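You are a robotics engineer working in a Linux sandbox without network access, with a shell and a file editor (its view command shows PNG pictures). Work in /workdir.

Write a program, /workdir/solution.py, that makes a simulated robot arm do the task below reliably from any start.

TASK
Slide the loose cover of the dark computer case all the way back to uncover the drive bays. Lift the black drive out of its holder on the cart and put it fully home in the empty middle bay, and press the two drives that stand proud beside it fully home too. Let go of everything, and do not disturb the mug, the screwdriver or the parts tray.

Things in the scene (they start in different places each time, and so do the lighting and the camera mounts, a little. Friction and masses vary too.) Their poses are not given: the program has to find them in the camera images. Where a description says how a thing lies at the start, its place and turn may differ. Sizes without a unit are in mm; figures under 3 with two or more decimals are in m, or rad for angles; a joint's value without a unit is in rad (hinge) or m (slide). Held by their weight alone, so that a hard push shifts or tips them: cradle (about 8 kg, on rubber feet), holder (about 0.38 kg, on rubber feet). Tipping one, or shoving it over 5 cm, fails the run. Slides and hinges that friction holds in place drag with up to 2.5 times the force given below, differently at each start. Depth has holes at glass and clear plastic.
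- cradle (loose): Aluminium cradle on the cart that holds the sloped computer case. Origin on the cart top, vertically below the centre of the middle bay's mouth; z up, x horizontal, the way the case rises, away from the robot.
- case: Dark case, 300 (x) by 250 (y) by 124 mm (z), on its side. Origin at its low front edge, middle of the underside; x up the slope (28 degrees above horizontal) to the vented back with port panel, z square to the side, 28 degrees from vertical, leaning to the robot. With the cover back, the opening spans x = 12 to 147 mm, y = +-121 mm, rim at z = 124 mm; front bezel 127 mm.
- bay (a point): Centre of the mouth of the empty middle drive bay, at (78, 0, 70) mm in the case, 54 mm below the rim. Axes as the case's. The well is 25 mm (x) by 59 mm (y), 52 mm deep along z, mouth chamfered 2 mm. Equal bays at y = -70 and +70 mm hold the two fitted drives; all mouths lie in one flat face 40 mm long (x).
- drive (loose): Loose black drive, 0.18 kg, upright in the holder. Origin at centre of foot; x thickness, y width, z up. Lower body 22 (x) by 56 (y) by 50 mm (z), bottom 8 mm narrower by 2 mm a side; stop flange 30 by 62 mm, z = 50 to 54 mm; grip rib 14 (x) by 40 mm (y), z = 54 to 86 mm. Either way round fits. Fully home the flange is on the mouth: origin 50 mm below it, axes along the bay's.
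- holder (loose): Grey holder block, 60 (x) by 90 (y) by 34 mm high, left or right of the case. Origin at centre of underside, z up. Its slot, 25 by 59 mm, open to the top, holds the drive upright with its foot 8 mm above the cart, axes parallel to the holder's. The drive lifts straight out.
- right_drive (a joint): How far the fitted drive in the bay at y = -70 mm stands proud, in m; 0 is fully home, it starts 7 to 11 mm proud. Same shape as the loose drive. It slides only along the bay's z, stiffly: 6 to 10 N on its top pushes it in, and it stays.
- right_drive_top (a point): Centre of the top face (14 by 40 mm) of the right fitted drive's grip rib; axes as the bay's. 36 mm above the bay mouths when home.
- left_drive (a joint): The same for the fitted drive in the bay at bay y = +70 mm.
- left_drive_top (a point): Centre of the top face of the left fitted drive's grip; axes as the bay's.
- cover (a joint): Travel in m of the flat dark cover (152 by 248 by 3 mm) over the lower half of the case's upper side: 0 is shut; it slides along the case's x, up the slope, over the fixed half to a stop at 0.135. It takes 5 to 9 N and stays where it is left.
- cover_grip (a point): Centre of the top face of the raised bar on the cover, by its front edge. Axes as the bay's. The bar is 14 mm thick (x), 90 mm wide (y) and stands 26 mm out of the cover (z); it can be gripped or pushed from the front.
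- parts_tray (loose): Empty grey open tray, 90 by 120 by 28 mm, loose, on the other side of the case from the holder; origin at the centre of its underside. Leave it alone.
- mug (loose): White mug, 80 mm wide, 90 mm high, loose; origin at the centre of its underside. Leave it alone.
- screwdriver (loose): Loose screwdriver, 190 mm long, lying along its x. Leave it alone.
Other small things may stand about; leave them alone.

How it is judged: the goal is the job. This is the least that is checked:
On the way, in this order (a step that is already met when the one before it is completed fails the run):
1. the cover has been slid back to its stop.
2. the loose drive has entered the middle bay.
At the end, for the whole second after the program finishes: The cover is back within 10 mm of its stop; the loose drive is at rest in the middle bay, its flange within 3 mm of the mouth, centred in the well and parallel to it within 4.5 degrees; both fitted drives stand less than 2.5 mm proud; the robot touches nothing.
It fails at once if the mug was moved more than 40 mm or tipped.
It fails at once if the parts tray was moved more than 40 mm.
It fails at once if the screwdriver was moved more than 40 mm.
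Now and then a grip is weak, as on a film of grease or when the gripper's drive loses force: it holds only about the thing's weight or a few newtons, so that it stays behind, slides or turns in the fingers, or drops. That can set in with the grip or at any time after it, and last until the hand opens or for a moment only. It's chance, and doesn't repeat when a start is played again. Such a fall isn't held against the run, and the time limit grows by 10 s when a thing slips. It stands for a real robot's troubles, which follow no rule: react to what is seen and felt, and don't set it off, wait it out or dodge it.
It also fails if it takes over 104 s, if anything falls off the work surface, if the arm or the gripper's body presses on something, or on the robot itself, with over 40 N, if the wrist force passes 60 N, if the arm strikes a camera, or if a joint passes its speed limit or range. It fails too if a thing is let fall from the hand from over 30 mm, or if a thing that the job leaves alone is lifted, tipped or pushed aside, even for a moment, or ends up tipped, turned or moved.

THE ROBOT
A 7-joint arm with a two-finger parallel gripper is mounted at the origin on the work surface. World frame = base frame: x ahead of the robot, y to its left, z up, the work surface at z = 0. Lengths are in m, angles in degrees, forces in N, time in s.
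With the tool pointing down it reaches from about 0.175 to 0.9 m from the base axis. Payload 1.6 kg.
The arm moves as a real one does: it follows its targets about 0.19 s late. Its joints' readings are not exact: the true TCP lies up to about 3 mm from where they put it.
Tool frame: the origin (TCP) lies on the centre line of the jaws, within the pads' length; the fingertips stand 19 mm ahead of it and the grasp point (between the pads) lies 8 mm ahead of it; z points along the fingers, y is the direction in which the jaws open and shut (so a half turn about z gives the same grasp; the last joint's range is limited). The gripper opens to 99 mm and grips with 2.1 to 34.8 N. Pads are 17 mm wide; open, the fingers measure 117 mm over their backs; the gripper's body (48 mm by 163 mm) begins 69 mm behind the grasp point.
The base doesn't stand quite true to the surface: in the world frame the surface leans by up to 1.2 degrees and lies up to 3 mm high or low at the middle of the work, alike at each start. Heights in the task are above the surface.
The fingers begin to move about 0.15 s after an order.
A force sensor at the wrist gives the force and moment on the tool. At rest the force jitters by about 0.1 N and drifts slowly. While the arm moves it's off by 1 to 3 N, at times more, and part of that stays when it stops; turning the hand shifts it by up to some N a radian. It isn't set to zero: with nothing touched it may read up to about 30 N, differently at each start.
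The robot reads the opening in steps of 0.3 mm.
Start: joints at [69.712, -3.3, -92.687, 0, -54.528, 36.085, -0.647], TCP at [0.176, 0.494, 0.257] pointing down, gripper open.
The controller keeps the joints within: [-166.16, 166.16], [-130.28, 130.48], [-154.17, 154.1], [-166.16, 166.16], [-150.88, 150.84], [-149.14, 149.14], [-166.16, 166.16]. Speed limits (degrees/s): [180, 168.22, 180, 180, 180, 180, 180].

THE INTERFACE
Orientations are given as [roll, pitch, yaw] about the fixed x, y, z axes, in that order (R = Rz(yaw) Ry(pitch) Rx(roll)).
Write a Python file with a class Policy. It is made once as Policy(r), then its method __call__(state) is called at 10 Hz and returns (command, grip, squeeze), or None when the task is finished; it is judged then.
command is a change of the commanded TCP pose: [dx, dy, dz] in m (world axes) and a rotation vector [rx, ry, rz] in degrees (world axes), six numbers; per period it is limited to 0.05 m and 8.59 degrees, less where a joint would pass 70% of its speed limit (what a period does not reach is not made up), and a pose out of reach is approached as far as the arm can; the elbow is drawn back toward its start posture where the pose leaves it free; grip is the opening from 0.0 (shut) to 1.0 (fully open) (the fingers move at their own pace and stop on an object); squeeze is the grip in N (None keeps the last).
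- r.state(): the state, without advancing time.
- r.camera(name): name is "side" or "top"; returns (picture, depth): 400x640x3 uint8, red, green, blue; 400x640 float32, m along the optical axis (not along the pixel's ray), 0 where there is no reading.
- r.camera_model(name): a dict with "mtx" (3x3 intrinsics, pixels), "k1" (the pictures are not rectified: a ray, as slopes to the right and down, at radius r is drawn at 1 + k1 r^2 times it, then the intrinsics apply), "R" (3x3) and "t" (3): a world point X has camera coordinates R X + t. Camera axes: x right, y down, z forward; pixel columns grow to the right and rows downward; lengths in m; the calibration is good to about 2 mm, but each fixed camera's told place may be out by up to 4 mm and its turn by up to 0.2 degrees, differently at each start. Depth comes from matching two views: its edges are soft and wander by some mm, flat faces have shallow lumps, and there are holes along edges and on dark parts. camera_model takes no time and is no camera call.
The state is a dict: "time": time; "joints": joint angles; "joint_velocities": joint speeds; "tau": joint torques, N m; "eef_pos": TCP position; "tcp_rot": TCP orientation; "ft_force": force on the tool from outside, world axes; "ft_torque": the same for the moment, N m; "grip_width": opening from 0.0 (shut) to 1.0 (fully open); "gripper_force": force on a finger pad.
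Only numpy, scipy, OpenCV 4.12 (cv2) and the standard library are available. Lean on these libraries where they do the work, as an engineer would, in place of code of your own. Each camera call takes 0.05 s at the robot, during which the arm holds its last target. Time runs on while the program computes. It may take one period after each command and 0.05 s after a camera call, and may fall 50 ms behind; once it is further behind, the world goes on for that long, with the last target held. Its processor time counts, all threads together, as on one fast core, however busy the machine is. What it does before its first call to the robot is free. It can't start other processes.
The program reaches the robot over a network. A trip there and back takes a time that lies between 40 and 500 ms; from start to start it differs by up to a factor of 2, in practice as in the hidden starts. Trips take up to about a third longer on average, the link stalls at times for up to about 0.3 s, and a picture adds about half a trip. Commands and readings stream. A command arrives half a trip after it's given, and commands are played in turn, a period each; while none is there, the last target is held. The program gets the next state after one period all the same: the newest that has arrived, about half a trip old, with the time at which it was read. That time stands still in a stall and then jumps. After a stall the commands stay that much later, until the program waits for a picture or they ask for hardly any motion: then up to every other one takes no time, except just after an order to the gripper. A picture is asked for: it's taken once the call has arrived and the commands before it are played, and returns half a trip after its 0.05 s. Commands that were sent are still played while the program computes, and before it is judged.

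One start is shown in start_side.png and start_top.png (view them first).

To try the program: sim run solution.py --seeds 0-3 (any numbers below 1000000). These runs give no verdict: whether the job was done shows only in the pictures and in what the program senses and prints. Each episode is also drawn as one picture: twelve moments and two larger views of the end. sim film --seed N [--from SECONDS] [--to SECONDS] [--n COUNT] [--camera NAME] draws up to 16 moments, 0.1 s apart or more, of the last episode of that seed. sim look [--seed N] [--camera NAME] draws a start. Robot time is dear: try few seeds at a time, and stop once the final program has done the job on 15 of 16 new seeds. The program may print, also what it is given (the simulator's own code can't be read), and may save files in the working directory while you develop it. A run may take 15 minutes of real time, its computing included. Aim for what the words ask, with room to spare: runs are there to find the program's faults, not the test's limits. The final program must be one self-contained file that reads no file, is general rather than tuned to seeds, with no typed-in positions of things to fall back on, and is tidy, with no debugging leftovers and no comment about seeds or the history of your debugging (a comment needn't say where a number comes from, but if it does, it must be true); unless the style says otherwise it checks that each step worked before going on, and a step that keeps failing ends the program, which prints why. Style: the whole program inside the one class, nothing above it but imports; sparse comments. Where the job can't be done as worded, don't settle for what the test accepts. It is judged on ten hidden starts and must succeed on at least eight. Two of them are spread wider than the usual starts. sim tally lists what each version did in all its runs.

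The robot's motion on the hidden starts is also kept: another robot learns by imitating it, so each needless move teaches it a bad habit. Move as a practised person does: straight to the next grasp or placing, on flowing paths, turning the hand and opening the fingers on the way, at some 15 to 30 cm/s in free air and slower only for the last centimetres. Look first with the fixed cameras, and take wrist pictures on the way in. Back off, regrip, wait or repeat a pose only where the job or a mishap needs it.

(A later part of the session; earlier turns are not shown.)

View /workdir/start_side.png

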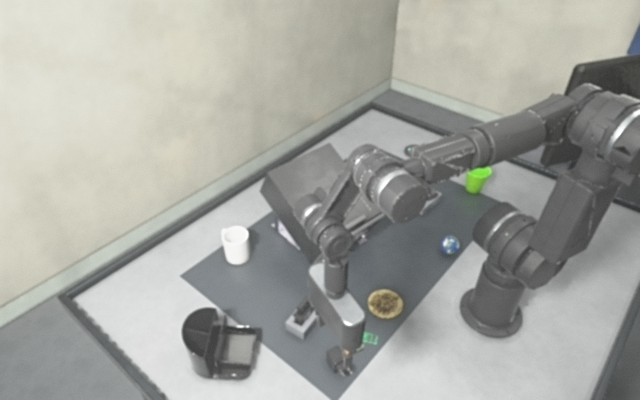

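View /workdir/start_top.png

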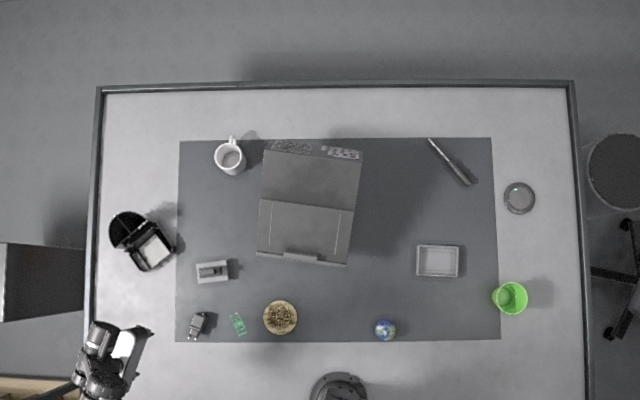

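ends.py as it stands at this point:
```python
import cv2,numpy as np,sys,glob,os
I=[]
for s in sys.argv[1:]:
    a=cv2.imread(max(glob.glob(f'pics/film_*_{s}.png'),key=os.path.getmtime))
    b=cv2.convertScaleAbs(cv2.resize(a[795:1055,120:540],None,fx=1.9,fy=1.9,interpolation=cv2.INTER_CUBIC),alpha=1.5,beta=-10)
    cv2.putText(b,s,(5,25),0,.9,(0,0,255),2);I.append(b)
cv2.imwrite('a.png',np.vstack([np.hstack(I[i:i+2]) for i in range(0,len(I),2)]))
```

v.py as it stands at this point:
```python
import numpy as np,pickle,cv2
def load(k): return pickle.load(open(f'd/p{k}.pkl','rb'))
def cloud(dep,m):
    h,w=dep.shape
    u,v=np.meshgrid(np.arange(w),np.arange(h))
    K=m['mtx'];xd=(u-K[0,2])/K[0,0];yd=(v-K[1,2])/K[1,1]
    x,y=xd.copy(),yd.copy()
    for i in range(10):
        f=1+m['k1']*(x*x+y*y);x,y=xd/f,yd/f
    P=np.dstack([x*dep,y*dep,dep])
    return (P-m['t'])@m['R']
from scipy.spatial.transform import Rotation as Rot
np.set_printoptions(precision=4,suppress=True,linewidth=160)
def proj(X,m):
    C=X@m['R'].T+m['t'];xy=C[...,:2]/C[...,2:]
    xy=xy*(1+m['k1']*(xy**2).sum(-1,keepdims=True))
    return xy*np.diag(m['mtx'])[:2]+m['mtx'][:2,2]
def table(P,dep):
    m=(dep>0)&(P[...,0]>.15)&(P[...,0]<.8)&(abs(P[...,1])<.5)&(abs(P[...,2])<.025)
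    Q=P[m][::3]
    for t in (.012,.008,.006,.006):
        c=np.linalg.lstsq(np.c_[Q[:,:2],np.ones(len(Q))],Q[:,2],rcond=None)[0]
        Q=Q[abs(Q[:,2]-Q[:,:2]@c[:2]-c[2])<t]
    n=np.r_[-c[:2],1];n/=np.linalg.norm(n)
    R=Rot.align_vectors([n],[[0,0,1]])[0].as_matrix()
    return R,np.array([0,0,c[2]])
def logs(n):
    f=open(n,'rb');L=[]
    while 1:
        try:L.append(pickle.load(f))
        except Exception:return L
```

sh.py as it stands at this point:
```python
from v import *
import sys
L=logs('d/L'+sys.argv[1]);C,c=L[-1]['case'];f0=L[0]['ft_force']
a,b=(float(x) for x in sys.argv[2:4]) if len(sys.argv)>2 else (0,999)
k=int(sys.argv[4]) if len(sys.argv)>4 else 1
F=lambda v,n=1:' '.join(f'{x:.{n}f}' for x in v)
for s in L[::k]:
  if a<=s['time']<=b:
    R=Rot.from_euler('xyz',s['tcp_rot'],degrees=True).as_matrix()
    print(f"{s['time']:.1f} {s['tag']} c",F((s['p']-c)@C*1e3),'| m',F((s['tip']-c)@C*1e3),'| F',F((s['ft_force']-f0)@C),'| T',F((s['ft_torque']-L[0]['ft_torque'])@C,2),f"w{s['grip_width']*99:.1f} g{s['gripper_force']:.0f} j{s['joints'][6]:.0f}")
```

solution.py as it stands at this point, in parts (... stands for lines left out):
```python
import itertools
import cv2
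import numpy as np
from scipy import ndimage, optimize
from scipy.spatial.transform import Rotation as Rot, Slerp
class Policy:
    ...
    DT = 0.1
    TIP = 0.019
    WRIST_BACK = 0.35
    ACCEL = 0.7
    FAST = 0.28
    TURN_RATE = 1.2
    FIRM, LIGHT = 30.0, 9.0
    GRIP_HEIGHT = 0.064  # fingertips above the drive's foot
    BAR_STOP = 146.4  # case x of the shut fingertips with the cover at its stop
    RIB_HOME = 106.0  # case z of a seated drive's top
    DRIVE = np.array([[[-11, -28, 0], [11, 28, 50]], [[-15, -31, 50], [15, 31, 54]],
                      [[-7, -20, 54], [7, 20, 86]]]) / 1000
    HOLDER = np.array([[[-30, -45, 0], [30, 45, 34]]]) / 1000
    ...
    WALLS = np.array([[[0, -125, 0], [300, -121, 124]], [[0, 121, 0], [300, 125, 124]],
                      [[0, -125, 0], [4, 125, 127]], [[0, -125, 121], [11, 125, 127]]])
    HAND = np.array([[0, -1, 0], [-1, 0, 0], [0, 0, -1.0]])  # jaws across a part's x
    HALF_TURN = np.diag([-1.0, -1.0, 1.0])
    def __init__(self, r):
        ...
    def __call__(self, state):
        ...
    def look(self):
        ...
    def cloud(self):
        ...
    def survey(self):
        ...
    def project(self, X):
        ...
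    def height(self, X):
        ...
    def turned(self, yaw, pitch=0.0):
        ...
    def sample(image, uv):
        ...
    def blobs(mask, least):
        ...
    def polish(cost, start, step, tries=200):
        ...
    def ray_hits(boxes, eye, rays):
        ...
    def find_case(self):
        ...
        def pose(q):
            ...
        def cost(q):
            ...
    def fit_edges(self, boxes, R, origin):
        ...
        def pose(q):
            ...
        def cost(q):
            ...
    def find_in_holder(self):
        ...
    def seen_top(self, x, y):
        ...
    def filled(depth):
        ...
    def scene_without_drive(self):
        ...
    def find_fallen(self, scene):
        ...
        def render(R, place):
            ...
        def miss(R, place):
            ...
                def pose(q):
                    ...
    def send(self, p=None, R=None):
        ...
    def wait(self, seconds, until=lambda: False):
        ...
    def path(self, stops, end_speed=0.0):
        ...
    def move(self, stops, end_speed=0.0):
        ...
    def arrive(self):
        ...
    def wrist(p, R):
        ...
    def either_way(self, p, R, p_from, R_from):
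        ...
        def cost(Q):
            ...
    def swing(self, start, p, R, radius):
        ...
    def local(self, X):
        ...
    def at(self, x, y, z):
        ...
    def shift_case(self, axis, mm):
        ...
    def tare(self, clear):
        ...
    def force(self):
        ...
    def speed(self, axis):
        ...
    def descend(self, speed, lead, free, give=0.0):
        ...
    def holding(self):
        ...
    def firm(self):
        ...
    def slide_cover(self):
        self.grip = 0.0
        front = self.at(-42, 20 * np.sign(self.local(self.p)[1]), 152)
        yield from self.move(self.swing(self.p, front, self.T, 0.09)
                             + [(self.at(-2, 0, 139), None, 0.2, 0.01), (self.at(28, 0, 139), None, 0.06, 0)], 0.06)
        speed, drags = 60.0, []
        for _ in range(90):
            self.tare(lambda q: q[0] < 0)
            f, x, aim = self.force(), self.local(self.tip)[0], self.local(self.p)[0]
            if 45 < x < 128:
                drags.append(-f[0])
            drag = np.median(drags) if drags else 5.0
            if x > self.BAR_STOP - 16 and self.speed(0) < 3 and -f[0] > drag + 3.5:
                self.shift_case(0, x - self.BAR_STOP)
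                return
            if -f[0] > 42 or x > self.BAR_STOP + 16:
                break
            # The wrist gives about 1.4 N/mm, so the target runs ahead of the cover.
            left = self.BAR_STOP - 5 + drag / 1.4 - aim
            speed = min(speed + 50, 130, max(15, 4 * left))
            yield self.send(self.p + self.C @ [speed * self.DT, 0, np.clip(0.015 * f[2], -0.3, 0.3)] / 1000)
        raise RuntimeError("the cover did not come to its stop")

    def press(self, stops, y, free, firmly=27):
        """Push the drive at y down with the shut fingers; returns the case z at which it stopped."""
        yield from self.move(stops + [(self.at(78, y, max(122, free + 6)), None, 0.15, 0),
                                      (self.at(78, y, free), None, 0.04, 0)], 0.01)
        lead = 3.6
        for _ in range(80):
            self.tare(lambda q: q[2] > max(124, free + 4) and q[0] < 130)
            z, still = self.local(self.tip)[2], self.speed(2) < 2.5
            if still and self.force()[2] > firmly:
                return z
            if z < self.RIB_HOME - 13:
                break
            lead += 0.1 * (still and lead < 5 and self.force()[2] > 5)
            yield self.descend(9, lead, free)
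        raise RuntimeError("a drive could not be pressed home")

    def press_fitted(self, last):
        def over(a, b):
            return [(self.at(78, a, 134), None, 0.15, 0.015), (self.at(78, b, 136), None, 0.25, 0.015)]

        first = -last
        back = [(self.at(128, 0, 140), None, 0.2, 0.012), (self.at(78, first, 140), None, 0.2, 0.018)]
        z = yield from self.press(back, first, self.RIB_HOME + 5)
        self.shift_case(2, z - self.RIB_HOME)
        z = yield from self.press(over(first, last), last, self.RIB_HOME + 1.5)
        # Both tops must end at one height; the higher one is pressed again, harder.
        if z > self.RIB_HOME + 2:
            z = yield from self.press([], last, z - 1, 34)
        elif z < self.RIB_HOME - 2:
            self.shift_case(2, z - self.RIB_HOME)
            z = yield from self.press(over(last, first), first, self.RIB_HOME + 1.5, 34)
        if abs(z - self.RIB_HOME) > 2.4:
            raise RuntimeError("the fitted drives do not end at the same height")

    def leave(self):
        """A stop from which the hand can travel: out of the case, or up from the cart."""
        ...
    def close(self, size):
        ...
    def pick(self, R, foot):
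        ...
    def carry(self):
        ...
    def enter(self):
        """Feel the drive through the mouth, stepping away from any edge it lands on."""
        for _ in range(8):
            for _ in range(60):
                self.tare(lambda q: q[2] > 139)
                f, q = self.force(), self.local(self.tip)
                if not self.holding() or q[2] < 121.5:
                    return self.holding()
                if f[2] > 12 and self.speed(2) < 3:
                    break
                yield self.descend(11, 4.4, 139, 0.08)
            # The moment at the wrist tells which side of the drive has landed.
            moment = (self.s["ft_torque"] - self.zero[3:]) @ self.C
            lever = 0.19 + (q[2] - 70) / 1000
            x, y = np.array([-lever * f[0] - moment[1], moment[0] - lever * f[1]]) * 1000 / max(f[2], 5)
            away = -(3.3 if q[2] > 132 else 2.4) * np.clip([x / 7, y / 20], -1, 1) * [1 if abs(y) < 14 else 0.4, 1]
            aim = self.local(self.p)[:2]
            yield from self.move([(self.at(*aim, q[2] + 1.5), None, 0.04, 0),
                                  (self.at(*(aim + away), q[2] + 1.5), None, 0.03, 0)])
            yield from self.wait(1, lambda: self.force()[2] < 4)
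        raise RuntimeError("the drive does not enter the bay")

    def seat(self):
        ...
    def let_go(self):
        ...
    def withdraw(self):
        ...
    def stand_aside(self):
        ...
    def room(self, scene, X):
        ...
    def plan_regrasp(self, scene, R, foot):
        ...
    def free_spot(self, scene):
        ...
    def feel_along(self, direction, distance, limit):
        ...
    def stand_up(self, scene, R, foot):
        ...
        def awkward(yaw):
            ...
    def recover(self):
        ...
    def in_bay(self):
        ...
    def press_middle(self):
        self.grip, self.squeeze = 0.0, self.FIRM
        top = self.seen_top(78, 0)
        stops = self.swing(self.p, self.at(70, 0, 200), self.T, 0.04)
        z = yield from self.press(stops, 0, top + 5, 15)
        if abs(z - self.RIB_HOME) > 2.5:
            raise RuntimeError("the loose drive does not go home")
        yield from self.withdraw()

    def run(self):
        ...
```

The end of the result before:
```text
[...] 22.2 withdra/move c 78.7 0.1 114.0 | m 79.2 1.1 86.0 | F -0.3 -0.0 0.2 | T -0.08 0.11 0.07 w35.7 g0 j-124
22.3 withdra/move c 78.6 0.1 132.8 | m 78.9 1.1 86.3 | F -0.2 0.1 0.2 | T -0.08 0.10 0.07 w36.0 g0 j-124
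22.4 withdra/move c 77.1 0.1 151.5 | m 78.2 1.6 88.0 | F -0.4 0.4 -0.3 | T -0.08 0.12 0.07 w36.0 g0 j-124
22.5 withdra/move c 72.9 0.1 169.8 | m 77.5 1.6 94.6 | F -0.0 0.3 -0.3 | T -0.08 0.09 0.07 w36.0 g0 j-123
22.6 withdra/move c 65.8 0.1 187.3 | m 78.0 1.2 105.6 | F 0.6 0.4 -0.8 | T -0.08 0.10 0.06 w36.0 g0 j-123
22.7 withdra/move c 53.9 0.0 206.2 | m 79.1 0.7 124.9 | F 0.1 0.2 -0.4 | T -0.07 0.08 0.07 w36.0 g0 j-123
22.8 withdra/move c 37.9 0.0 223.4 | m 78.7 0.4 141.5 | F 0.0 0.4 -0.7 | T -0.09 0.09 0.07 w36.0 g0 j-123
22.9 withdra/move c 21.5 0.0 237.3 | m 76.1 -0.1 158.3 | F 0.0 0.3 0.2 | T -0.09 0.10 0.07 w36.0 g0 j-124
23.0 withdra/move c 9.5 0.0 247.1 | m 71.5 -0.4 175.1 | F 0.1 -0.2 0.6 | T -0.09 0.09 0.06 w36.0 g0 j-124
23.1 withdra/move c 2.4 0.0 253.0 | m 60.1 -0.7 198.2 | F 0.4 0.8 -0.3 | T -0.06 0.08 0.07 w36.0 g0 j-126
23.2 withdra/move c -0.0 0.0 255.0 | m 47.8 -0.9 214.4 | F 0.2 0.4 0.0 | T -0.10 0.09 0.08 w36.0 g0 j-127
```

```bash
cd /workdir; sim run solution.py --seeds 200-207 | grep -v drawn; python3 ends.py 200 201 202 203 204 205 206 207
```

View /workdir/a.png

```text
seed 200: ran (26.67 s, 0.17 s of it while the program computed)
  peaks (forces smoothed over 0.04 s; joint_speed as a share of its limit): {'wrist_N': 40.53, 'joint_speed': 0.21}
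seed 201: ran (24.62 s, 0.2 s of it while the program computed)
  peaks (forces smoothed over 0.04 s; joint_speed as a share of its limit): {'wrist_N': 39.21, 'joint_speed': 0.42}
seed 202: ran (26.45 s, 0.18 s of it while the program computed)
  peaks (forces smoothed over 0.04 s; joint_speed as a share of its limit): {'wrist_N': 38.24, 'joint_speed': 0.42}
seed 203: ran (25.69 s, 0.16 s of it while the program computed)
  peaks (forces smoothed over 0.04 s; joint_speed as a share of its limit): {'wrist_N': 36.71, 'joint_speed': 0.26}
seed 204: ran (26.28 s, 0.07 s of it while the program computed)
  peaks (forces smoothed over 0.04 s; joint_speed as a share of its limit): {'wrist_N': 53.85, 'joint_speed': 0.21}
seed 205: ran (24.97 s, 0.12 s of it while the program computed)
  peaks (forces smoothed over 0.04 s; joint_speed as a share of its limit): {'wrist_N': 37.91, 'joint_speed': 0.25}
seed 206: ran (25.32 s, 0.14 s of it while the program computed)
  peaks (forces smoothed over 0.04 s; joint_speed as a share of its limit): {'wrist_N': 42.07, 'joint_speed': 0.27}
seed 207: ran (24.0 s, 0.16 s of it while the program computed)
  peaks (forces smoothed over 0.04 s; joint_speed as a share of its limit): {'wrist_N': 36.83, 'joint_speed': 0.28}
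8 run
```

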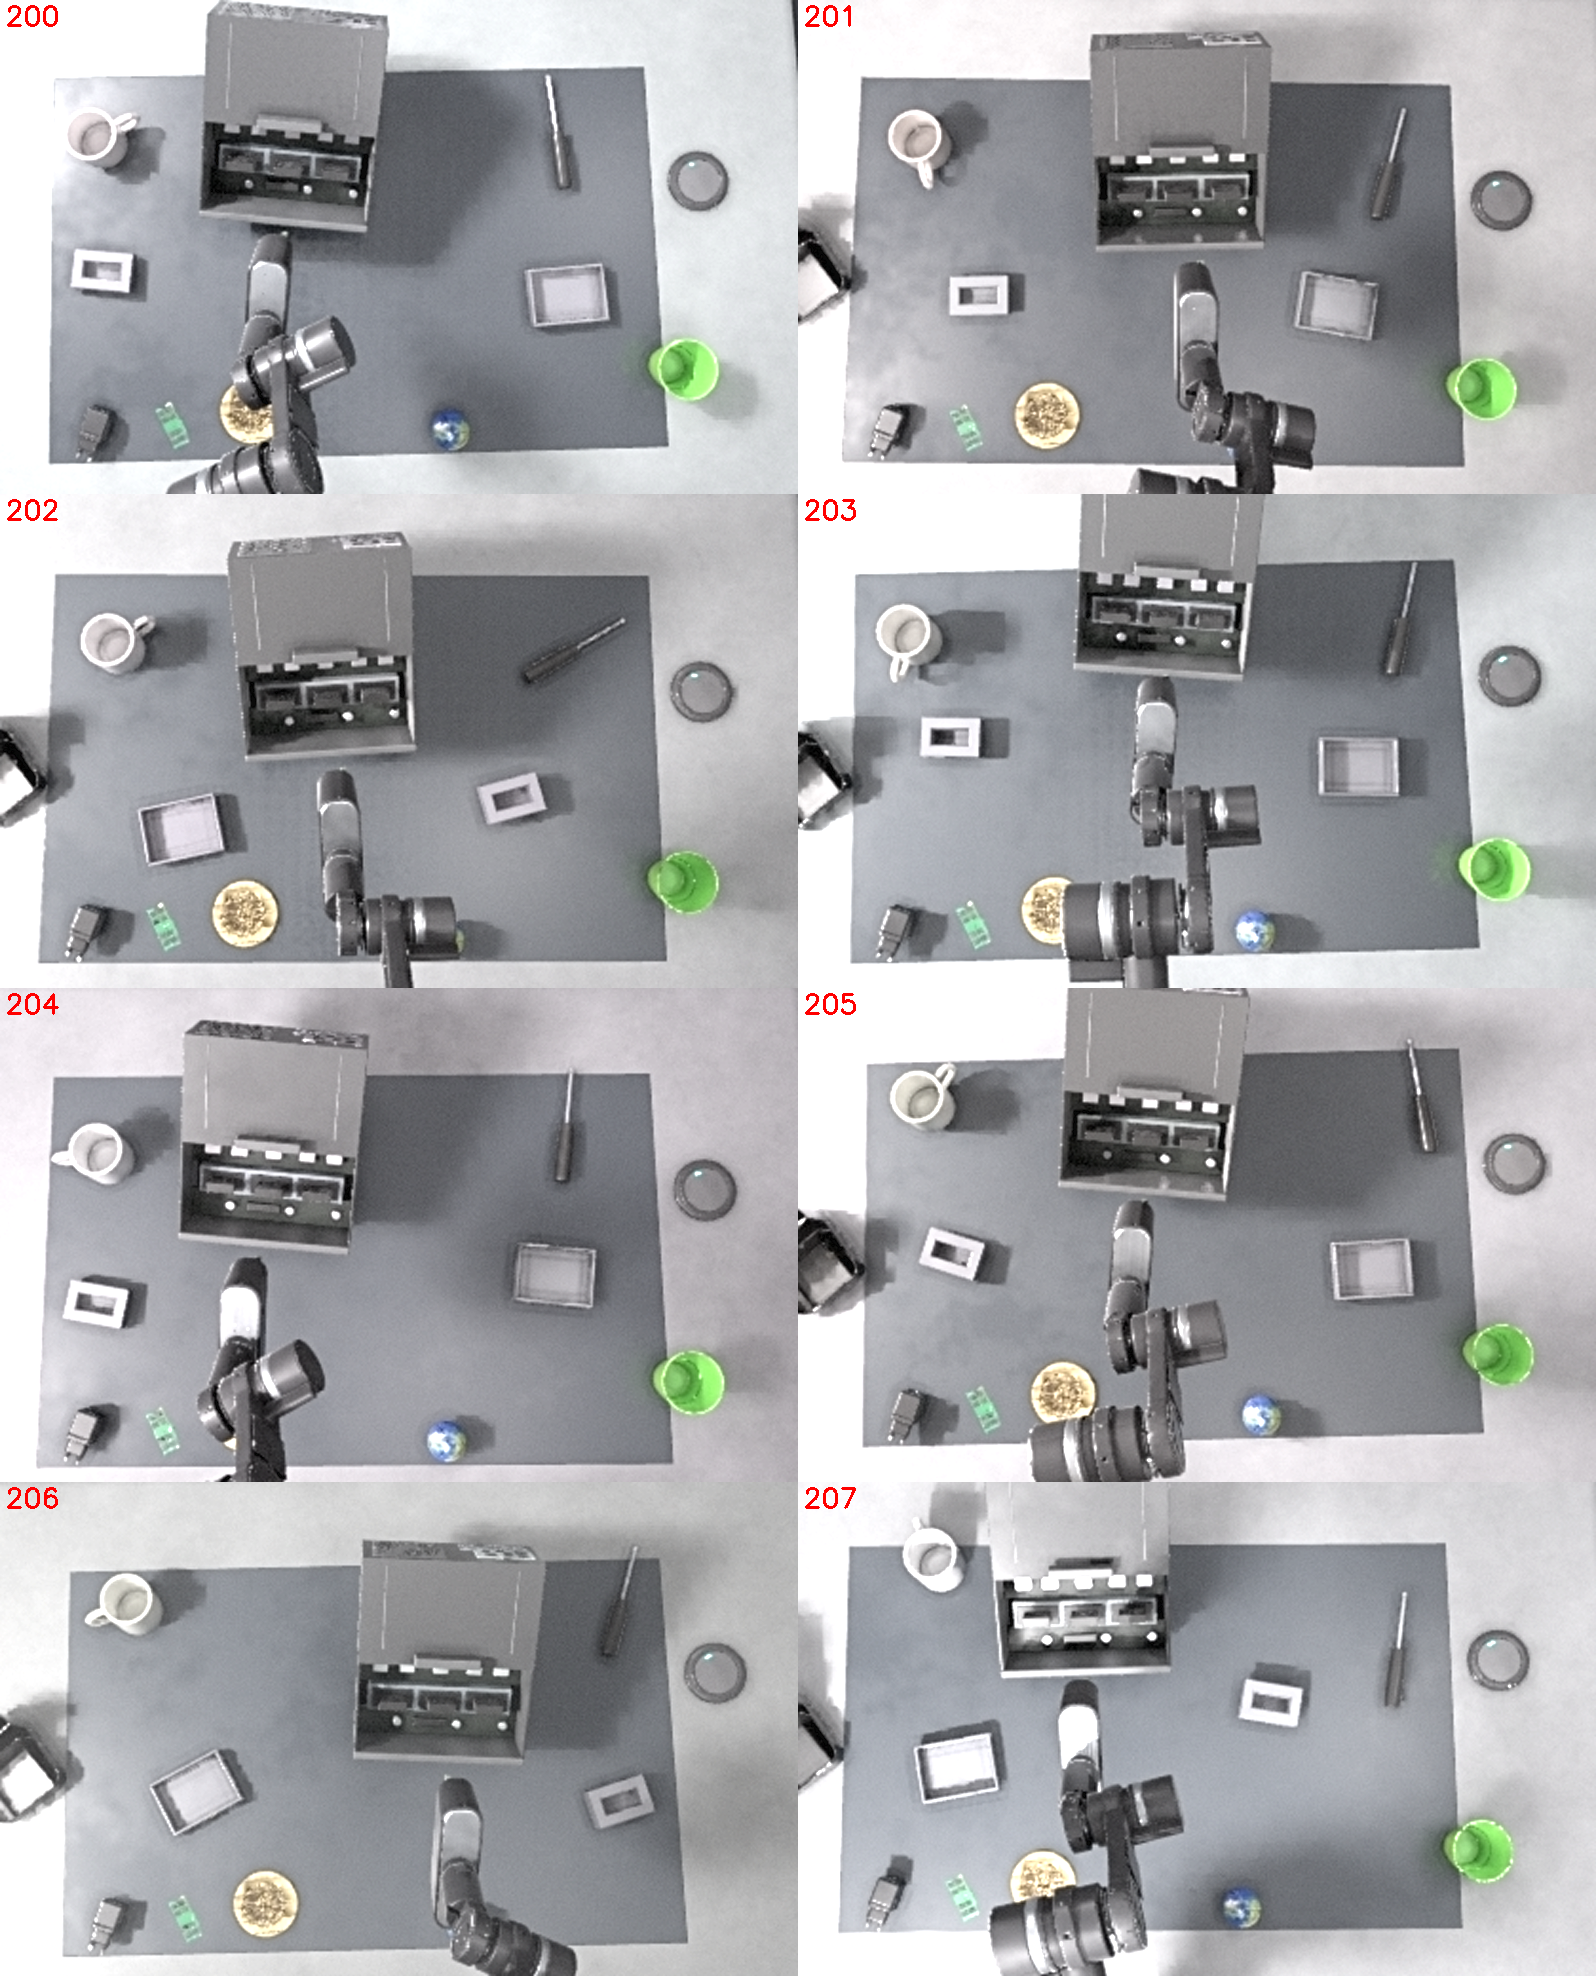

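```bash
cd /workdir; sim run exp.py --seeds 204; python3 - <<'E'
from v import *
for k in list(range(6,27)):
    L=logs(f'd/L{k}');F=np.array([np.linalg.norm(s['ft_force']-L[0]['ft_force']) for s in L])
    seg={}
    for s,f in zip(L,F):
        t=s['tag'].split('/')[0];seg[t]=max(seg.get(t,0),round(f))
    print(k,seg)
E
python3 sh.py 26 4.6 12.2 | cut -c1-130
```

```text
seed 204: ran (26.79 s, 0.13 s of it while the program computed)
  peaks (forces smoothed over 0.04 s; joint_speed as a share of its limit): {'wrist_N': 53.48, 'joint_speed': 0.21}
  printed:
    log 26
     slide_cover@0.0(-251,347,386) press_fitted/press@5.5(146,-3,139) pick@11.0(78,70,104) pick/close@13.6(-108,263,127) carry@14.1(-113,263,117) enter@16.9(77,1,158) enter/move@19.6(79,-0,124) enter@20.0(79,-2,123) seat@21.3(78,-2,120) let_go@23.1(78,-2,83) withdraw@23.6(79,-2,83) @25.1(13,1,249) 
     offset [-2.  -0.   5.9] tops [np.float64(107.2), np.float64(106.3), np.float64(102.5)] 154.6
seed 204 drawn, picture: /workdir/pics/film_53_204.png
1 run
6 {'slide_c': 19, 'press_f': 43, 'pick': 44, 'carry': 6, 'enter': 3, 'seat': 3, 'let_go': 17, 'withdra': 2, '': 1}
7 {'slide_c': 12, 'press_f': 45, 'pick': 39, 'carry': 7, 'enter': 2, 'seat': 2, 'let_go': 18, 'withdra': 1, '': 1}
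8 {'slide_c': 15, 'press_f': 35, 'pick': 36, 'carry': 4, 'enter': 26, 'seat': 5, 'let_go': 20, 'withdra': 2, '': 1}
9 {'slide_c': 20, 'press_f': 42, 'pick': 41, 'carry': 5, 'enter': 21, 'seat': 3, 'let_go': 20, 'withdra': 1, '': 1}
10 {'slide_c': 13, 'press_f': 35, 'pick': 40, 'carry': 4, 'recover': 3, 'enter': 3, 'seat': 3, 'let_go': 18, 'withdra': 1, '': 1}
11 {'slide_c': 11, 'press_f': 42, 'pick': 38, 'carry': 5, 'recover': 8, 'enter': 2, 'seat': 2, 'let_go': 20, 'withdra': 1, '': 1}
12 {'slide_c': 17, 'press_f': 39, 'pick': 40, 'carry': 6, 'recover': 2, '': 0}
13 {'slide_c': 17, 'press_f': 39, 'pick': 39, 'carry': 6, 'recover': 2, '': 0}
14 {'slide_c': 15, 'press_f': 38, 'pick': 38, 'carry': 2, 'withdra': 1, 'recover': 1, '': 0}
15 {'slide_c': 15, 'press_f': 35, 'pick': 38, 'carry': 6, 'recover': 10, 'enter': 2, 'seat': 3, 'let_go': 17, 'withdra': 2, '': 2}
16 {'slide_c': 13, 'press_f': 36, 'pick': 39, 'carry': 4, 'recover': 2, '': 1}
17 {'slide_c': 12, 'press_f': 35, 'pick': 39, 'carry': 4, 'recover': 23, '': 23}
18 {'slide_c': 16, 'press_f': 38, 'pick': 41, 'carry': 4, 'recover': 11, '': 2}
19 {'slide_c': 12, 'press_f': 34, 'pick': 41, 'carry': 5, 'recover': 12, 'enter': 3, 'seat': 4, 'let_go': 17, 'withdra': 2, '': 1}
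20 {'slide_c': 16, 'press_f': 40, 'pick': 41, 'carry': 5, 'recover': 14, 'enter': 8, 'seat': 4, 'let_go': 19, 'withdra': 1, '': 0}
21 {'slide_c': 14, 'press_f': 38, 'pick': 38, 'carry': 4, 'enter': 2, 'seat': 0, 'withdra': 1, 'press_m': 31, '': 1}
22 {'slide_c': 15, 'press_f': 37, 'pick': 35, 'carry': 3, 'enter': 28, 'seat': 7, 'let_go': 22, 'withdra': 1, '': 1}
23 {'slide_c': 21, 'press_f': 40, 'pick': 37, 'carry': 3, 'enter': 37, 'seat': 2, 'let_go': 22, 'withdra': 1, '': 1}
24 {'slide_c': 19, 'press_f': 38, 'pick': 32, 'carry': 4, 'recover': 2, 'enter': 3, 'seat': 3, 'let_go': 20, 'withdra': 1, '': 0}
25 {'slide_c': 14, 'press_f': 41, 'pick': 42, 'carry': 3, 'enter': 6, 'seat': 3, 'let_go': 16, 'withdra': 1, '': 1}
26 {'slide_c': 17, 'press_f': 54, 'pick': 35, 'carry': 4, 'enter': 25, 'seat': 5, 'let_go': 20, 'withdra': 1, '': 0}
4.7 slide_c c 155.8 -0.0 135.1 | m 136.2 -2.5 133.4 | F -10.1 -4.6 10.1 | T -0.84 2.05 -0.08 w0.3 g5 j-66
4.8 slide_c c 157.3 -0.0 135.3 | m 139.3 -2.6 133.5 | F -9.8 -4.7 8.4 | T -0.83 2.05 -0.09 w0.3 g5 j-66
4.9 slide_c c 158.8 -0.0 135.4 | m 140.6 -2.6 133.5 | F -9.9 -4.7 7.6 | T -0.82 2.06 -0.08 w0.3 g5 j-66
5.0 slide_c c 160.3 -0.0 135.5 | m 142.6 -2.7 133.5 | F -10.2 -4.8 5.9 | T -0.81 2.08 -0.07 w0.3 g5 j-66
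5.1 slide_c c 161.8 -0.0 135.5 | m 144.0 -2.7 133.6 | F -10.1 -4.6 5.0 | T -0.81 2.07 -0.07 w0.3 g5 j-66
5.2 slide_c c 163.3 -0.0 135.6 | m 145.3 -2.8 133.6 | F -10.2 -4.8 4.2 | T -0.80 2.08 -0.07 w0.3 g5 j-66
5.3 slide_c c 164.8 -0.0 135.7 | m 146.4 -2.8 133.6 | F -12.0 -4.0 4.8 | T -0.70 2.36 -0.08 w0.3 g6 j-66
5.4 slide_c c 166.3 -0.0 135.8 | m 146.4 -2.9 133.5 | F -14.1 -4.0 6.9 | T -0.68 2.74 -0.07 w0.3 g7 j-67
5.5 press_f/press/move c 163.0 -0.0 135.6 | m 146.4 -2.9 133.5 | F -17.3 -3.3 9.4 | T -0.59 3.27 -0.11 w0.3 g9 j-67
5.6 press_f/press/move c 152.8 -0.0 135.2 | m 146.4 -2.9 133.5 | F -19.6 -2.9 11.5 | T -0.51 3.70 -0.11 w0.3 g10 j-67
5.7 press_f/press/move c 137.8 -0.1 134.6 | m 146.4 -3.0 133.5 | F -22.3 -2.3 13.8 | T -0.43 4.15 -0.10 w0.3 g12 j-67
5.8 press_f/press/move c 126.5 -4.2 134.2 | m 146.4 -3.0 133.5 | F -24.9 -1.9 16.0 | T -0.34 4.58 -0.11 w0.3 g13 j-67
5.9 press_f/press/move c 117.5 -14.6 134.1 | m 146.4 -3.0 133.5 | F -27.3 -1.3 18.0 | T -0.26 5.00 -0.11 w0.3 g14 j-67
6.0 press_f/press/move c 106.5 -30.1 134.1 | m 146.4 -3.0 133.5 | F -28.5 -1.1 20.6 | T -0.25 5.25 -0.13 w0.3 g15 j-67
6.1 press_f/press/move c 95.1 -46.1 134.1 | m 146.3 -3.0 133.5 | F -24.1 -2.3 18.6 | T -0.41 4.44 -0.12 w0.3 g13 j-67
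6.2 press_f/press/move c 85.1 -60.1 133.9 | m 146.3 -2.8 133.5 | F -11.8 -5.1 9.0 | T -0.87 2.38 -0.08 w0.3 g6 j-67
6.3 press_f/press/move c 79.4 -68.1 130.4 | m 145.6 -0.9 134.0 | F 1.5 0.5 -0.2 | T 0.05 0.28 0.01 w0.3 g0 j-66
6.4 press_f/press/move c 78.0 -70.0 124.0 | m 139.9 -1.0 134.6 | F 0.0 0.4 0.2 | T 0.06 0.35 0.01 w0.3 g0 j-66
6.5 press_f/press/move c 78.0 -70.0 116.3 | m 127.5 -7.3 134.8 | F -0.3 0.2 0.0 | T 0.03 0.35 0.01 w0.3 g0 j-66
6.6 press_f/press/move c 78.0 -70.0 112.4 | m 117.1 -18.0 134.7 | F 0.0 -0.6 -0.5 | T 0.03 0.35 -0.01 w0.3 g0 j-67
6.7 press_f/press/move c 78.0 -70.0 108.4 | m 106.2 -32.2 134.7 | F 1.2 0.5 0.4 | T 0.03 0.36 0.02 w0.3 g0 j-69
6.8 press_f/press/move c 78.0 -70.0 105.1 | m 94.4 -48.8 134.7 | F 0.6 -0.5 0.5 | T -0.01 0.38 -0.00 w0.3 g0 j-71
6.9 press_f/press c 78.0 -70.0 104.2 | m 87.1 -59.6 133.2 | F 0.2 -0.5 -0.2 | T -0.02 0.38 0.01 w0.3 g0 j-73
7.0 press_f/press c 78.0 -70.0 103.3 | m 82.7 -65.3 129.2 | F -0.0 -1.5 0.3 | T -0.03 0.39 0.01 w0.3 g0 j-74
7.1 press_f/press c 78.0 -70.0 102.4 | m 80.7 -67.7 123.2 | F 0.5 -0.3 -0.3 | T 0.01 0.35 0.01 w0.3 g0 j-74
7.2 press_f/press c 78.0 -70.0 101.5 | m 78.5 -68.8 115.5 | F -0.1 0.1 0.3 | T 0.02 0.37 0.01 w0.3 g0 j-74
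7.3 press_f/press c 78.0 -70.0 101.5 | m 78.5 -68.9 111.7 | F -1.4 -0.1 10.7 | T 0.04 0.67 0.00 w0.3 g5 j-74
7.4 press_f/press c 78.0 -70.0 101.5 | m 78.5 -68.9 108.5 | F -1.4 0.1 10.6 | T -0.01 0.67 0.02 w0.3 g5 j-74
7.5 press_f/press c 78.0 -70.0 101.5 | m 78.5 -68.9 106.4 | F -1.3 -0.8 15.5 | T -0.11 0.63 0.00 w0.3 g8 j-74
7.6 press_f/press c 78.0 -70.0 101.5 | m 78.6 -69.0 106.1 | F -5.1 -0.5 31.2 | T -0.06 1.41 0.00 w0.3 g16 j-74
7.7 press_f/press/move c 78.0 -70.0 104.8 | m 78.7 -69.0 106.0 | F -7.0 -0.9 41.9 | T -0.15 1.82 0.00 w0.3 g21 j-74
7.8 press_f/press/move c 78.0 -70.0 114.5 | m 78.7 -69.0 105.9 | F -8.7 -1.0 50.1 | T -0.18 2.17 0.01 w0.3 g25 j-74
7.9 press_f/press/move c 78.0 -68.7 126.5 | m 78.7 -69.0 105.8 | F -9.6 -1.1 53.0 | T -0.20 2.35 -0.00 w0.3 g26 j-74
8.0 press_f/press/move c 78.0 -62.8 132.7 | m 78.7 -69.0 105.8 | F -9.2 -1.0 50.1 | T -0.15 2.29 -0.01 w0.3 g25 j-74
8.0 press_f/press/move c 78.0 -51.1 134.3 | m 78.7 -69.0 105.8 | F -9.2 -1.0 50.1 | T -0.15 2.29 -0.01 w0.3 g25 j-74
8.2 press_f/press/move c 78.0 -32.8 134.5 | m 78.5 -69.1 108.1 | F 0.7 -0.2 -0.5 | T 0.01 0.32 0.01 w0.3 g0 j-74
8.3 press_f/press/move c 78.0 -9.2 134.9 | m 77.0 -69.1 115.7 | F 0.2 -0.5 -0.4 | T -0.00 0.35 -0.00 w0.3 g0 j-74
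8.4 press_f/press/move c 78.0 14.8 135.2 | m 78.4 -66.3 125.5 | F 0.5 -0.3 -0.2 | T -0.00 0.37 -0.00 w0.3 g0 j-74
8.5 press_f/press/move c 78.0 38.1 135.5 | m 79.4 -61.0 130.8 | F -0.0 -1.0 0.4 | T -0.03 0.36 0.01 w0.3 g0 j-73
8.6 press_f/press/move c 78.0 55.8 135.8 | m 79.4 -46.2 134.3 | F 0.2 -0.7 -0.1 | T -0.02 0.36 0.03 w0.3 g0 j-70
8.7 press_f/press/move c 78.0 66.7 134.0 | m 78.8 -31.7 135.0 | F -0.2 0.1 -0.4 | T -0.02 0.35 0.00 w0.3 g0 j-67
8.8 press_f/press/move c 78.0 70.0 129.1 | m 78.7 -10.4 135.4 | F 0.8 -1.6 0.1 | T 0.00 0.34 0.00 w0.3 g0 j-64
8.9 press_f/press/move c 78.0 70.0 122.3 | m 78.5 16.2 135.7 | F 0.2 -0.2 0.9 | T 0.02 0.36 -0.00 w0.3 g0 j-59
9.0 press_f/press/move c 78.0 70.0 118.4 | m 78.3 35.7 135.7 | F 0.8 -0.4 -0.1 | T 0.03 0.35 -0.00 w0.3 g0 j-56
9.1 press_f/press/move c 78.0 70.0 114.6 | m 78.2 50.3 135.4 | F 0.2 -0.1 0.0 | T 0.04 0.35 0.00 w0.3 g0 j-54
9.2 press_f/press/move c 78.0 70.0 110.7 | m 78.2 63.4 132.9 | F 0.0 0.3 -0.3 | T 0.05 0.37 0.00 w0.3 g0 j-52
9.3 press_f/press/move c 78.0 70.0 107.5 | m 77.9 67.6 128.3 | F 0.5 0.3 0.2 | T 0.04 0.35 0.00 w0.3 g0 j-52
9.4 press_f/press c 78.0 70.0 106.6 | m 77.6 68.8 123.1 | F 0.5 -0.2 -0.5 | T -0.01 0.36 0.01 w0.3 g0 j-51
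9.5 press_f/press c 78.0 70.0 105.7 | m 77.7 69.7 118.9 | F 0.3 -0.5 -0.0 | T 0.01 0.36 -0.00 w0.3 g0 j-51
9.6 press_f/press c 78.0 70.0 104.8 | m 78.2 70.1 114.9 | F 0.5 0.1 -0.1 | T 0.01 0.34 -0.02 w0.3 g0 j-51
9.7 press_f/press c 78.0 70.0 103.9 | m 78.3 70.1 113.0 | F -2.1 -0.4 10.9 | T -0.10 0.81 0.01 w0.3 g5 j-51
9.8 press_f/press c 78.0 70.0 103.9 | m 78.3 70.1 110.1 | F -1.8 -0.9 10.7 | T -0.16 0.81 0.01 w0.3 g5 j-51
9.9 press_f/press c 78.0 70.0 103.9 | m 78.3 70.1 108.4 | F -2.0 -1.0 10.6 | T -0.18 0.80 -0.00 w0.3 g5 j-51
10.0 press_f/press c 78.0 70.0 103.8 | m 78.3 70.1 107.4 | F -2.6 -0.8 10.6 | T -0.18 0.83 -0.00 w0.3 g5 j-51
10.1 press_f/press c 78.0 70.0 102.9 | m 78.3 70.0 106.3 | F -2.6 -1.2 10.6 | T -0.19 0.83 0.02 w0.3 g5 j-51
10.2 press_f/press c 78.0 70.0 102.2 | m 78.3 70.0 105.8 | F -2.4 -1.1 10.6 | T -0.19 0.81 0.02 w0.3 g5 j-51
10.3 press_f/press c 78.0 70.0 101.8 | m 78.3 70.0 105.4 | F -2.3 -1.1 10.6 | T -0.20 0.82 0.01 w0.3 g5 j-51
10.3 press_f/press c 78.0 70.0 101.8 | m 78.3 70.0 105.4 | F -2.5 -1.2 10.7 | T -0.19 0.83 0.01 w0.3 g5 j-51
10.3 press_f/press c 78.0 70.0 101.8 | m 78.3 70.0 105.4 | F -2.5 -1.2 10.7 | T -0.19 0.83 0.01 w0.3 g5 j-51
10.6 press_f/press c 78.0 70.0 101.0 | m 78.3 70.1 104.6 | F -4.9 -1.6 18.7 | T -0.30 1.30 0.00 w0.3 g9 j-51
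10.7 press_f/press c 78.0 70.0 100.9 | m 78.4 70.1 104.6 | F -5.7 -1.8 21.7 | T -0.37 1.47 0.01 w0.3 g11 j-51
10.8 press_f/press c 78.0 70.0 100.7 | m 78.4 70.1 104.5 | F -6.3 -2.0 23.8 | T -0.39 1.57 -0.01 w0.3 g12 j-51
10.9 press_f/press c 78.0 70.0 100.6 | m 78.4 70.1 104.5 | F -6.7 -2.1 25.5 | T -0.41 1.64 -0.00 w0.3 g13 j-51
11.0 pick c 78.0 70.0 104.1 | m 78.4 70.1 104.4 | F -7.7 -2.3 29.9 | T -0.46 1.84 -0.00 w0.3 g15 j-51
11.1 pick c 78.0 70.0 114.5 | m 78.4 70.1 104.4 | F -8.4 -2.4 32.0 | T -0.46 1.97 0.01 w0.3 g16 j-51
11.2 pick c 77.8 70.2 131.8 | m 78.5 70.1 104.4 | F -8.9 -2.3 33.9 | T -0.45 2.06 -0.00 w0.3 g17 j-51
11.3 pick c 75.2 74.2 150.4 | m 78.5 70.1 104.4 | F -9.0 -2.0 33.4 | T -0.40 2.06 -0.00 w0.3 g17 j-51
11.4 pick c 69.4 82.9 164.5 | m 78.5 70.0 104.9 | F -0.8 -1.2 -0.0 | T -0.05 0.47 0.01 w0.3 g0 j-51
11.5 pick c 60.2 96.7 174.7 | m 78.8 69.8 108.8 | F -0.0 -0.6 -1.1 | T 0.03 0.35 0.02 w0.3 g0 j-51
11.6 pick c 46.8 116.8 182.5 | m 77.5 69.5 121.6 | F -0.4 -0.6 -0.6 | T -0.01 0.36 -0.00 w0.3 g0 j-51
11.7 pick c 32.0 138.9 190.7 | m 76.5 72.2 137.4 | F -0.3 -1.5 -0.3 | T -0.01 0.35 0.00 w6.3 g0 j-51
11.8 pick c 17.3 161.1 199.0 | m 74.3 78.9 154.6 | F -0.1 -0.2 0.4 | T -0.01 0.32 0.00 w29.7 g0 j-50
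11.9 pick c 2.5 183.3 207.3 | m 67.5 90.8 168.8 | F 0.7 -0.9 0.0 | T -0.02 0.30 -0.00 w43.0 g0 j-49
12.0 pick c -12.6 205.5 215.0 | m 59.1 103.7 177.1 | F 0.6 -0.4 1.2 | T -0.02 0.29 0.01 w44.4 g0 j-48
12.1 pick c -29.1 227.4 219.5 | m 43.9 126.1 186.8 | F 0.3 -0.9 0.1 | T -0.00 0.26 0.02 w44.4 g0 j-47
12.2 pick c -44.8 244.8 218.5 | m 30.8 145.6 194.0 | F 0.3 0.2 -0.2 | T 0.02 0.23 0.00 w44.7 g0 j-45
```

```bash
cd /workdir; python3 - <<'E'
s=open('solution.py').read()
def rep(a,b):
    global s
    assert a in s,a
    s=s.replace(a,b)
a=s.index("    def press(self");b=s.index("    def press_fitted")
s=s[:a]+'''    def press(self, stops, y, free, proud=0, firmly=27):
        """Push the drive at y down with the shut fingers; returns the case z at which it stopped.

        A drive known to stand proud has that far to go from any height reached untouched.
        """
        yield from self.move(stops + [(self.at(78, y, max(123, free + 9)), None, 0.15, 0),
                                      (self.at(78, y, free), None, 0.04, 0)], 0.015)
        lead, clear = 3.1, max(124, free + 12)
        for _ in range(80):
            self.tare(lambda q: q[2] > clear and q[0] < 130)
            z, push, still = self.local(self.tip)[2], self.force()[2], self.speed(2) < 2.5
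            if still and push > firmly:
                return z
            if z < self.RIB_HOME - 13:
                break
            if z < clear and (push > 2 or self.s["gripper_force"] > 1):
                proud = 0
            free = max(min(free, z - proud), self.RIB_HOME - 4)
            lead += 0.08 * (still and lead < 5 and push > 5)
            yield self.descend(18, lead, free)
        raise RuntimeError("a drive could not be pressed home")

'''+s[b:]
rep("self.press(back, first, self.RIB_HOME + 5)","self.press(back, first, self.RIB_HOME + 10, proud=6)")
rep("last, self.RIB_HOME + 1.5)\n","last, self.RIB_HOME + 2)\n")
rep("if z > self.RIB_HOME + 2:","if z > self.RIB_HOME + 2.5:")
rep("elif z < self.RIB_HOME - 2:","elif z < self.RIB_HOME - 2.5:")
rep("last, z - 1, 34)","last, z, firmly=34)")
rep("first, self.RIB_HOME + 1.5, 34)","first, self.RIB_HOME + 4, firmly=34)")
rep('''> 2.4:
            raise RuntimeError("the fitted drives do not end at the same height")
''','''> 4:
            raise RuntimeError("the fitted drives do not end at the same height")
        self.shift_case(2, (z - self.RIB_HOME) / 2)
''')
rep("top + 5, 15)","top + 5, firmly=15)")
rep("(self.at(-2, 0, 139), None, 0.2, 0.01), (self.at(28, 0, 139)","(self.at(-2, 0, 140), None, 0.2, 0.01), (self.at(28, 0, 140)")
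rep("back = [(self.at(128, 0, 140), None, 0.2, 0.012), (self.at(78, first, 140)","back = [(self.at(128, 0, 141), None, 0.2, 0.012), (self.at(78, first, 141)")
rep("or q[2] < 121.5:","or (q[2] < 121 and f[2] < 8):")
rep("self.descend(11, 4.4, 139, 0.08)","self.descend(11, 4.1, 139, 0.08)")
open('solution.py','w').write(s)
E
cat solution.py wrap.txt > exp.py; sim run exp.py --seeds 204;sim run exp.py --seeds 7;  python3 sh.py 27 6.6 8.8 | cut -c1-100; python3 sh.py 28 7 10.3 | cut -c1-100
```

```text
seed 204: ran (28.07 s, 0.05 s of it while the program computed)
  peaks (forces smoothed over 0.04 s; joint_speed as a share of its limit): {'wrist_N': 37.75, 'joint_speed': 0.21}
  printed:
    log 27
     slide_cover@0.0(-251,347,386) press_fitted/press@5.4(146,-3,140) pick@11.9(79,70,105) pick/close@14.5(-108,263,126) carry@15.0(-113,263,117) enter@17.9(77,1,158) enter/move@20.6(79,0,125) enter@21.0(79,-1,123) seat@22.4(78,-2,120) let_go@24.3(79,-1,84) withdraw@24.8(80,-1,83) @26.3(17,1,245) 
     offset [-1.9 -0.   5.2] tops [np.float64(105.5), np.float64(106.0), np.float64(102.7)] 155.8
seed 204 drawn, picture: /workdir/pics/film_54_204.png
1 run
seed 7: ran (28.23 s, 0.07 s of it while the program computed)
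  peaks (forces smoothed over 0.04 s; joint_speed as a share of its limit): {'wrist_N': 37.53, 'joint_speed': 0.3}
  printed:
    log 28
     slide_cover@0.0(-209,555,356) press_fitted/press@6.2(146,-0,141) pick@13.4(79,-70,106) pick/close@16.2(-31,-349,93) carry@16.8(-38,-349,79) enter@19.9(78,-1,166) seat@23.0(78,0,121) let_go@24.4(79,1,86) withdraw@24.9(79,1,85) @26.4(19,-1,244) 
     offset [-0.5  0.  -2.9] tops [np.float64(105.5), np.float64(105.4), np.float64(104.5)] 154.8
seed 7 drawn, picture: /workdir/pics/film_55_7.png
1 run
6.6 press_f/press/move c 78.0 -70.0 114.1 | m 107.0 -30.7 136.5 | F 0.2 -0.6 -0.7 | T 0.02 0.34 0.01
6.7 press_f/press/move c 78.0 -70.0 110.8 | m 97.6 -43.7 136.5 | F 1.0 0.1 0.4 | T 0.01 0.36 -0.00 w
6.8 press_f/press c 78.0 -70.0 109.0 | m 87.6 -58.2 135.7 | F 0.1 -0.3 0.4 | T -0.02 0.39 0.00 w0.3 
6.9 press_f/press c 78.0 -70.0 107.7 | m 83.1 -64.6 132.8 | F 0.3 -0.5 0.0 | T -0.01 0.38 0.00 w0.3 
7.0 press_f/press c 78.0 -70.0 107.7 | m 80.6 -67.7 127.2 | F 0.1 -0.7 0.1 | T -0.02 0.36 0.01 w0.3 
7.1 press_f/press c 78.0 -70.0 107.7 | m 79.0 -68.6 121.5 | F 0.5 0.1 -0.1 | T 0.01 0.35 0.01 w0.3 g
7.2 press_f/press c 78.0 -70.0 107.7 | m 78.0 -69.1 115.9 | F -0.3 -0.2 9.9 | T -0.03 0.33 0.01 w0.3
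7.3 press_f/press c 78.0 -70.0 107.7 | m 78.0 -69.1 113.3 | F -1.8 0.1 10.8 | T 0.03 0.73 0.01 w0.3 
7.4 press_f/press c 78.0 -70.0 107.7 | m 78.1 -69.2 111.2 | F -2.1 -0.3 10.7 | T -0.03 0.81 0.01 w0.
7.5 press_f/press c 78.0 -70.0 106.4 | m 78.1 -69.2 109.5 | F -1.8 -0.5 10.4 | T -0.09 0.77 0.01 w0.
7.6 press_f/press c 78.0 -70.0 105.8 | m 78.1 -69.2 108.9 | F -2.0 -0.6 10.4 | T -0.10 0.79 0.01 w0.
7.7 press_f/press c 78.0 -70.0 105.4 | m 78.1 -69.2 108.5 | F -2.5 -0.7 10.6 | T -0.11 0.83 0.00 w0.
7.8 press_f/press c 78.0 -70.0 105.2 | m 78.1 -69.2 108.4 | F -2.5 -0.8 10.5 | T -0.10 0.87 0.01 w0.
7.9 press_f/press c 78.0 -70.0 104.7 | m 78.1 -69.2 107.9 | F -2.4 -0.9 10.4 | T -0.14 0.87 0.02 w0.
8.0 press_f/press c 78.0 -70.0 104.2 | m 78.1 -69.2 107.4 | F -2.1 -1.2 10.4 | T -0.16 0.83 -0.01 w0
8.0 press_f/press c 78.0 -70.0 104.2 | m 78.1 -69.2 107.4 | F -2.1 -1.2 10.4 | T -0.16 0.83 -0.01 w0
8.2 press_f/press c 78.0 -70.0 103.7 | m 78.1 -69.2 107.0 | F -3.8 -1.3 22.6 | T -0.23 1.17 0.01 w0.
8.3 press_f/press c 78.0 -70.0 103.6 | m 78.1 -69.2 106.9 | F -4.2 -1.4 24.4 | T -0.24 1.23 0.02 w0.
8.4 press_f/press/move c 78.0 -70.0 106.8 | m 78.1 -69.2 106.9 | F -4.8 -1.4 27.9 | T -0.24 1.36 0.0
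8.5 press_f/press/move c 78.0 -70.0 116.5 | m 78.1 -69.2 106.8 | F -5.6 -1.5 31.7 | T -0.26 1.50 0.0
8.6 press_f/press/move c 78.0 -68.4 128.0 | m 78.2 -69.3 106.8 | F -6.6 -1.6 36.7 | T -0.29 1.73 0.0
8.7 press_f/press/move c 78.0 -62.2 133.8 | m 78.2 -69.3 106.7 | F -6.7 -1.5 36.4 | T -0.25 1.72 0.0
7.0 press_f/press/move c 81.0 65.8 142.1 | m 137.7 2.8 144.9 | F -0.7 -0.4 0.8 | T -0.05 0.28 -0.04 
7.1 press_f/press/move c 78.1 69.8 137.6 | m 127.2 8.6 145.0 | F -0.7 -1.0 0.5 | T -0.05 0.29 -0.04 
7.2 press_f/press/move c 78.0 70.0 130.4 | m 117.1 19.1 144.8 | F -0.3 -0.7 0.6 | T -0.04 0.28 -0.03
7.3 press_f/press/move c 78.0 70.0 125.9 | m 110.2 27.9 144.6 | F -0.0 -0.5 0.4 | T -0.04 0.29 -0.03
7.5 press_f/press/move c 78.0 70.0 122.1 | m 95.8 47.8 144.6 | F -0.9 -0.4 -0.0 | T -0.01 0.30 -0.05
7.5 press_f/press/move c 78.0 70.0 118.9 | m 89.0 57.7 144.0 | F -0.9 -0.1 0.6 | T -0.00 0.32 -0.03 
7.7 press_f/press c 78.0 70.0 117.1 | m 82.9 66.5 140.9 | F -0.7 0.3 -0.1 | T 0.00 0.31 -0.03 w0.3 g
7.7 press_f/press c 78.0 70.0 115.8 | m 80.7 69.1 136.0 | F -0.6 -0.1 -0.2 | T -0.01 0.30 -0.05 w0.3
7.8 press_f/press c 78.0 70.0 115.8 | m 78.9 69.7 129.4 | F -0.4 -0.2 -0.2 | T -0.02 0.30 -0.05 w0.3
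7.9 press_f/press c 78.0 70.0 115.8 | m 78.0 69.7 124.9 | F -0.6 -0.3 0.1 | T -0.03 0.31 -0.04 w0.3 
8.1 press_f/press c 78.0 70.0 114.0 | m 77.9 69.8 121.0 | F -0.5 -0.4 0.3 | T -0.04 0.29 -0.04 w0.3 
8.2 press_f/press c 78.0 70.0 112.2 | m 78.1 70.0 118.7 | F -0.9 -0.4 0.2 | T -0.03 0.30 -0.04 w0.3 
8.3 press_f/press c 78.0 70.0 110.4 | m 78.3 70.1 117.2 | F -0.6 -0.8 0.1 | T -0.04 0.29 -0.02 w0.3 
8.3 press_f/press c 78.0 70.0 108.6 | m 78.3 70.2 116.8 | F -1.6 -0.8 9.2 | T -0.06 0.48 -0.04 w0.3 
8.4 press_f/press c 78.0 70.0 108.0 | m 78.3 70.2 116.7 | F -2.5 -0.9 10.5 | T -0.08 0.64 -0.04 w0.3
8.6 press_f/press c 78.0 70.0 108.0 | m 78.3 70.2 116.0 | F -2.8 -1.0 10.6 | T -0.11 0.74 -0.03 w0.3
8.6 press_f/press c 78.0 70.0 108.0 | m 78.4 70.2 115.0 | F -3.0 -1.0 10.7 | T -0.12 0.79 -0.03 w0.3
8.8 press_f/press c 78.0 70.0 108.0 | m 78.3 70.2 112.9 | F -3.1 -1.3 10.5 | T -0.17 0.77 -0.04 w0.3
8.8 press_f/press c 78.0 70.0 108.0 | m 78.3 70.2 111.2 | F -2.9 -1.1 10.3 | T -0.21 0.72 -0.04 w0.3
9.0 press_f/press c 78.0 70.0 106.8 | m 78.3 70.2 110.0 | F -2.6 -1.2 10.3 | T -0.22 0.70 -0.03 w0.3
9.0 press_f/press c 78.0 70.0 106.5 | m 78.3 70.2 109.6 | F -2.8 -1.2 10.3 | T -0.22 0.71 -0.04 w0.3
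9.2 press_f/press c 78.0 70.0 106.3 | m 78.3 70.2 109.4 | F -2.9 -1.3 10.3 | T -0.22 0.74 -0.02 w0.3
9.3 press_f/press c 78.0 70.0 106.1 | m 78.4 70.2 109.4 | F -3.1 -1.3 10.3 | T -0.24 0.75 -0.05 w0.3
9.3 press_f/press c 78.0 70.0 106.0 | m 78.4 70.2 109.3 | F -3.2 -1.4 10.3 | T -0.23 0.77 -0.04 w0.3
9.4 press_f/press c 78.0 70.0 105.4 | m 78.4 70.2 108.8 | F -3.3 -1.4 10.6 | T -0.24 0.76 -0.03 w0.3
9.6 press_f/press c 78.0 70.0 104.8 | m 78.3 70.2 108.2 | F -2.9 -1.3 10.6 | T -0.25 0.74 -0.05 w0.3
9.6 press_f/press c 78.0 70.0 104.5 | m 78.3 70.2 107.9 | F -2.9 -1.3 10.6 | T -0.27 0.73 -0.05 w0.3
9.7 press_f/press c 78.0 70.0 104.3 | m 78.3 70.2 107.7 | F -3.0 -1.5 10.5 | T -0.27 0.73 -0.05 w0.3
9.8 press_f/press c 78.0 70.0 104.0 | m 78.3 70.2 107.5 | F -3.0 -1.6 10.6 | T -0.28 0.76 -0.04 w0.3
9.9 press_f/press c 78.0 70.0 103.7 | m 78.4 70.2 107.1 | F -3.0 -1.6 10.7 | T -0.27 0.75 -0.04 w0.3
10.0 press_f/press c 78.0 70.0 103.2 | m 78.3 70.2 106.6 | F -2.9 -1.5 10.6 | T -0.28 0.74 -0.05 w0.
10.2 press_f/press c 78.0 70.0 102.7 | m 78.4 70.2 106.1 | F -3.0 -1.7 10.5 | T -0.29 0.73 -0.03 w0.
10.2 press_f/press c 78.0 70.0 102.6 | m 78.4 70.2 106.0 | F -3.6 -1.4 16.7 | T -0.25 0.84 -0.04 w0.
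```

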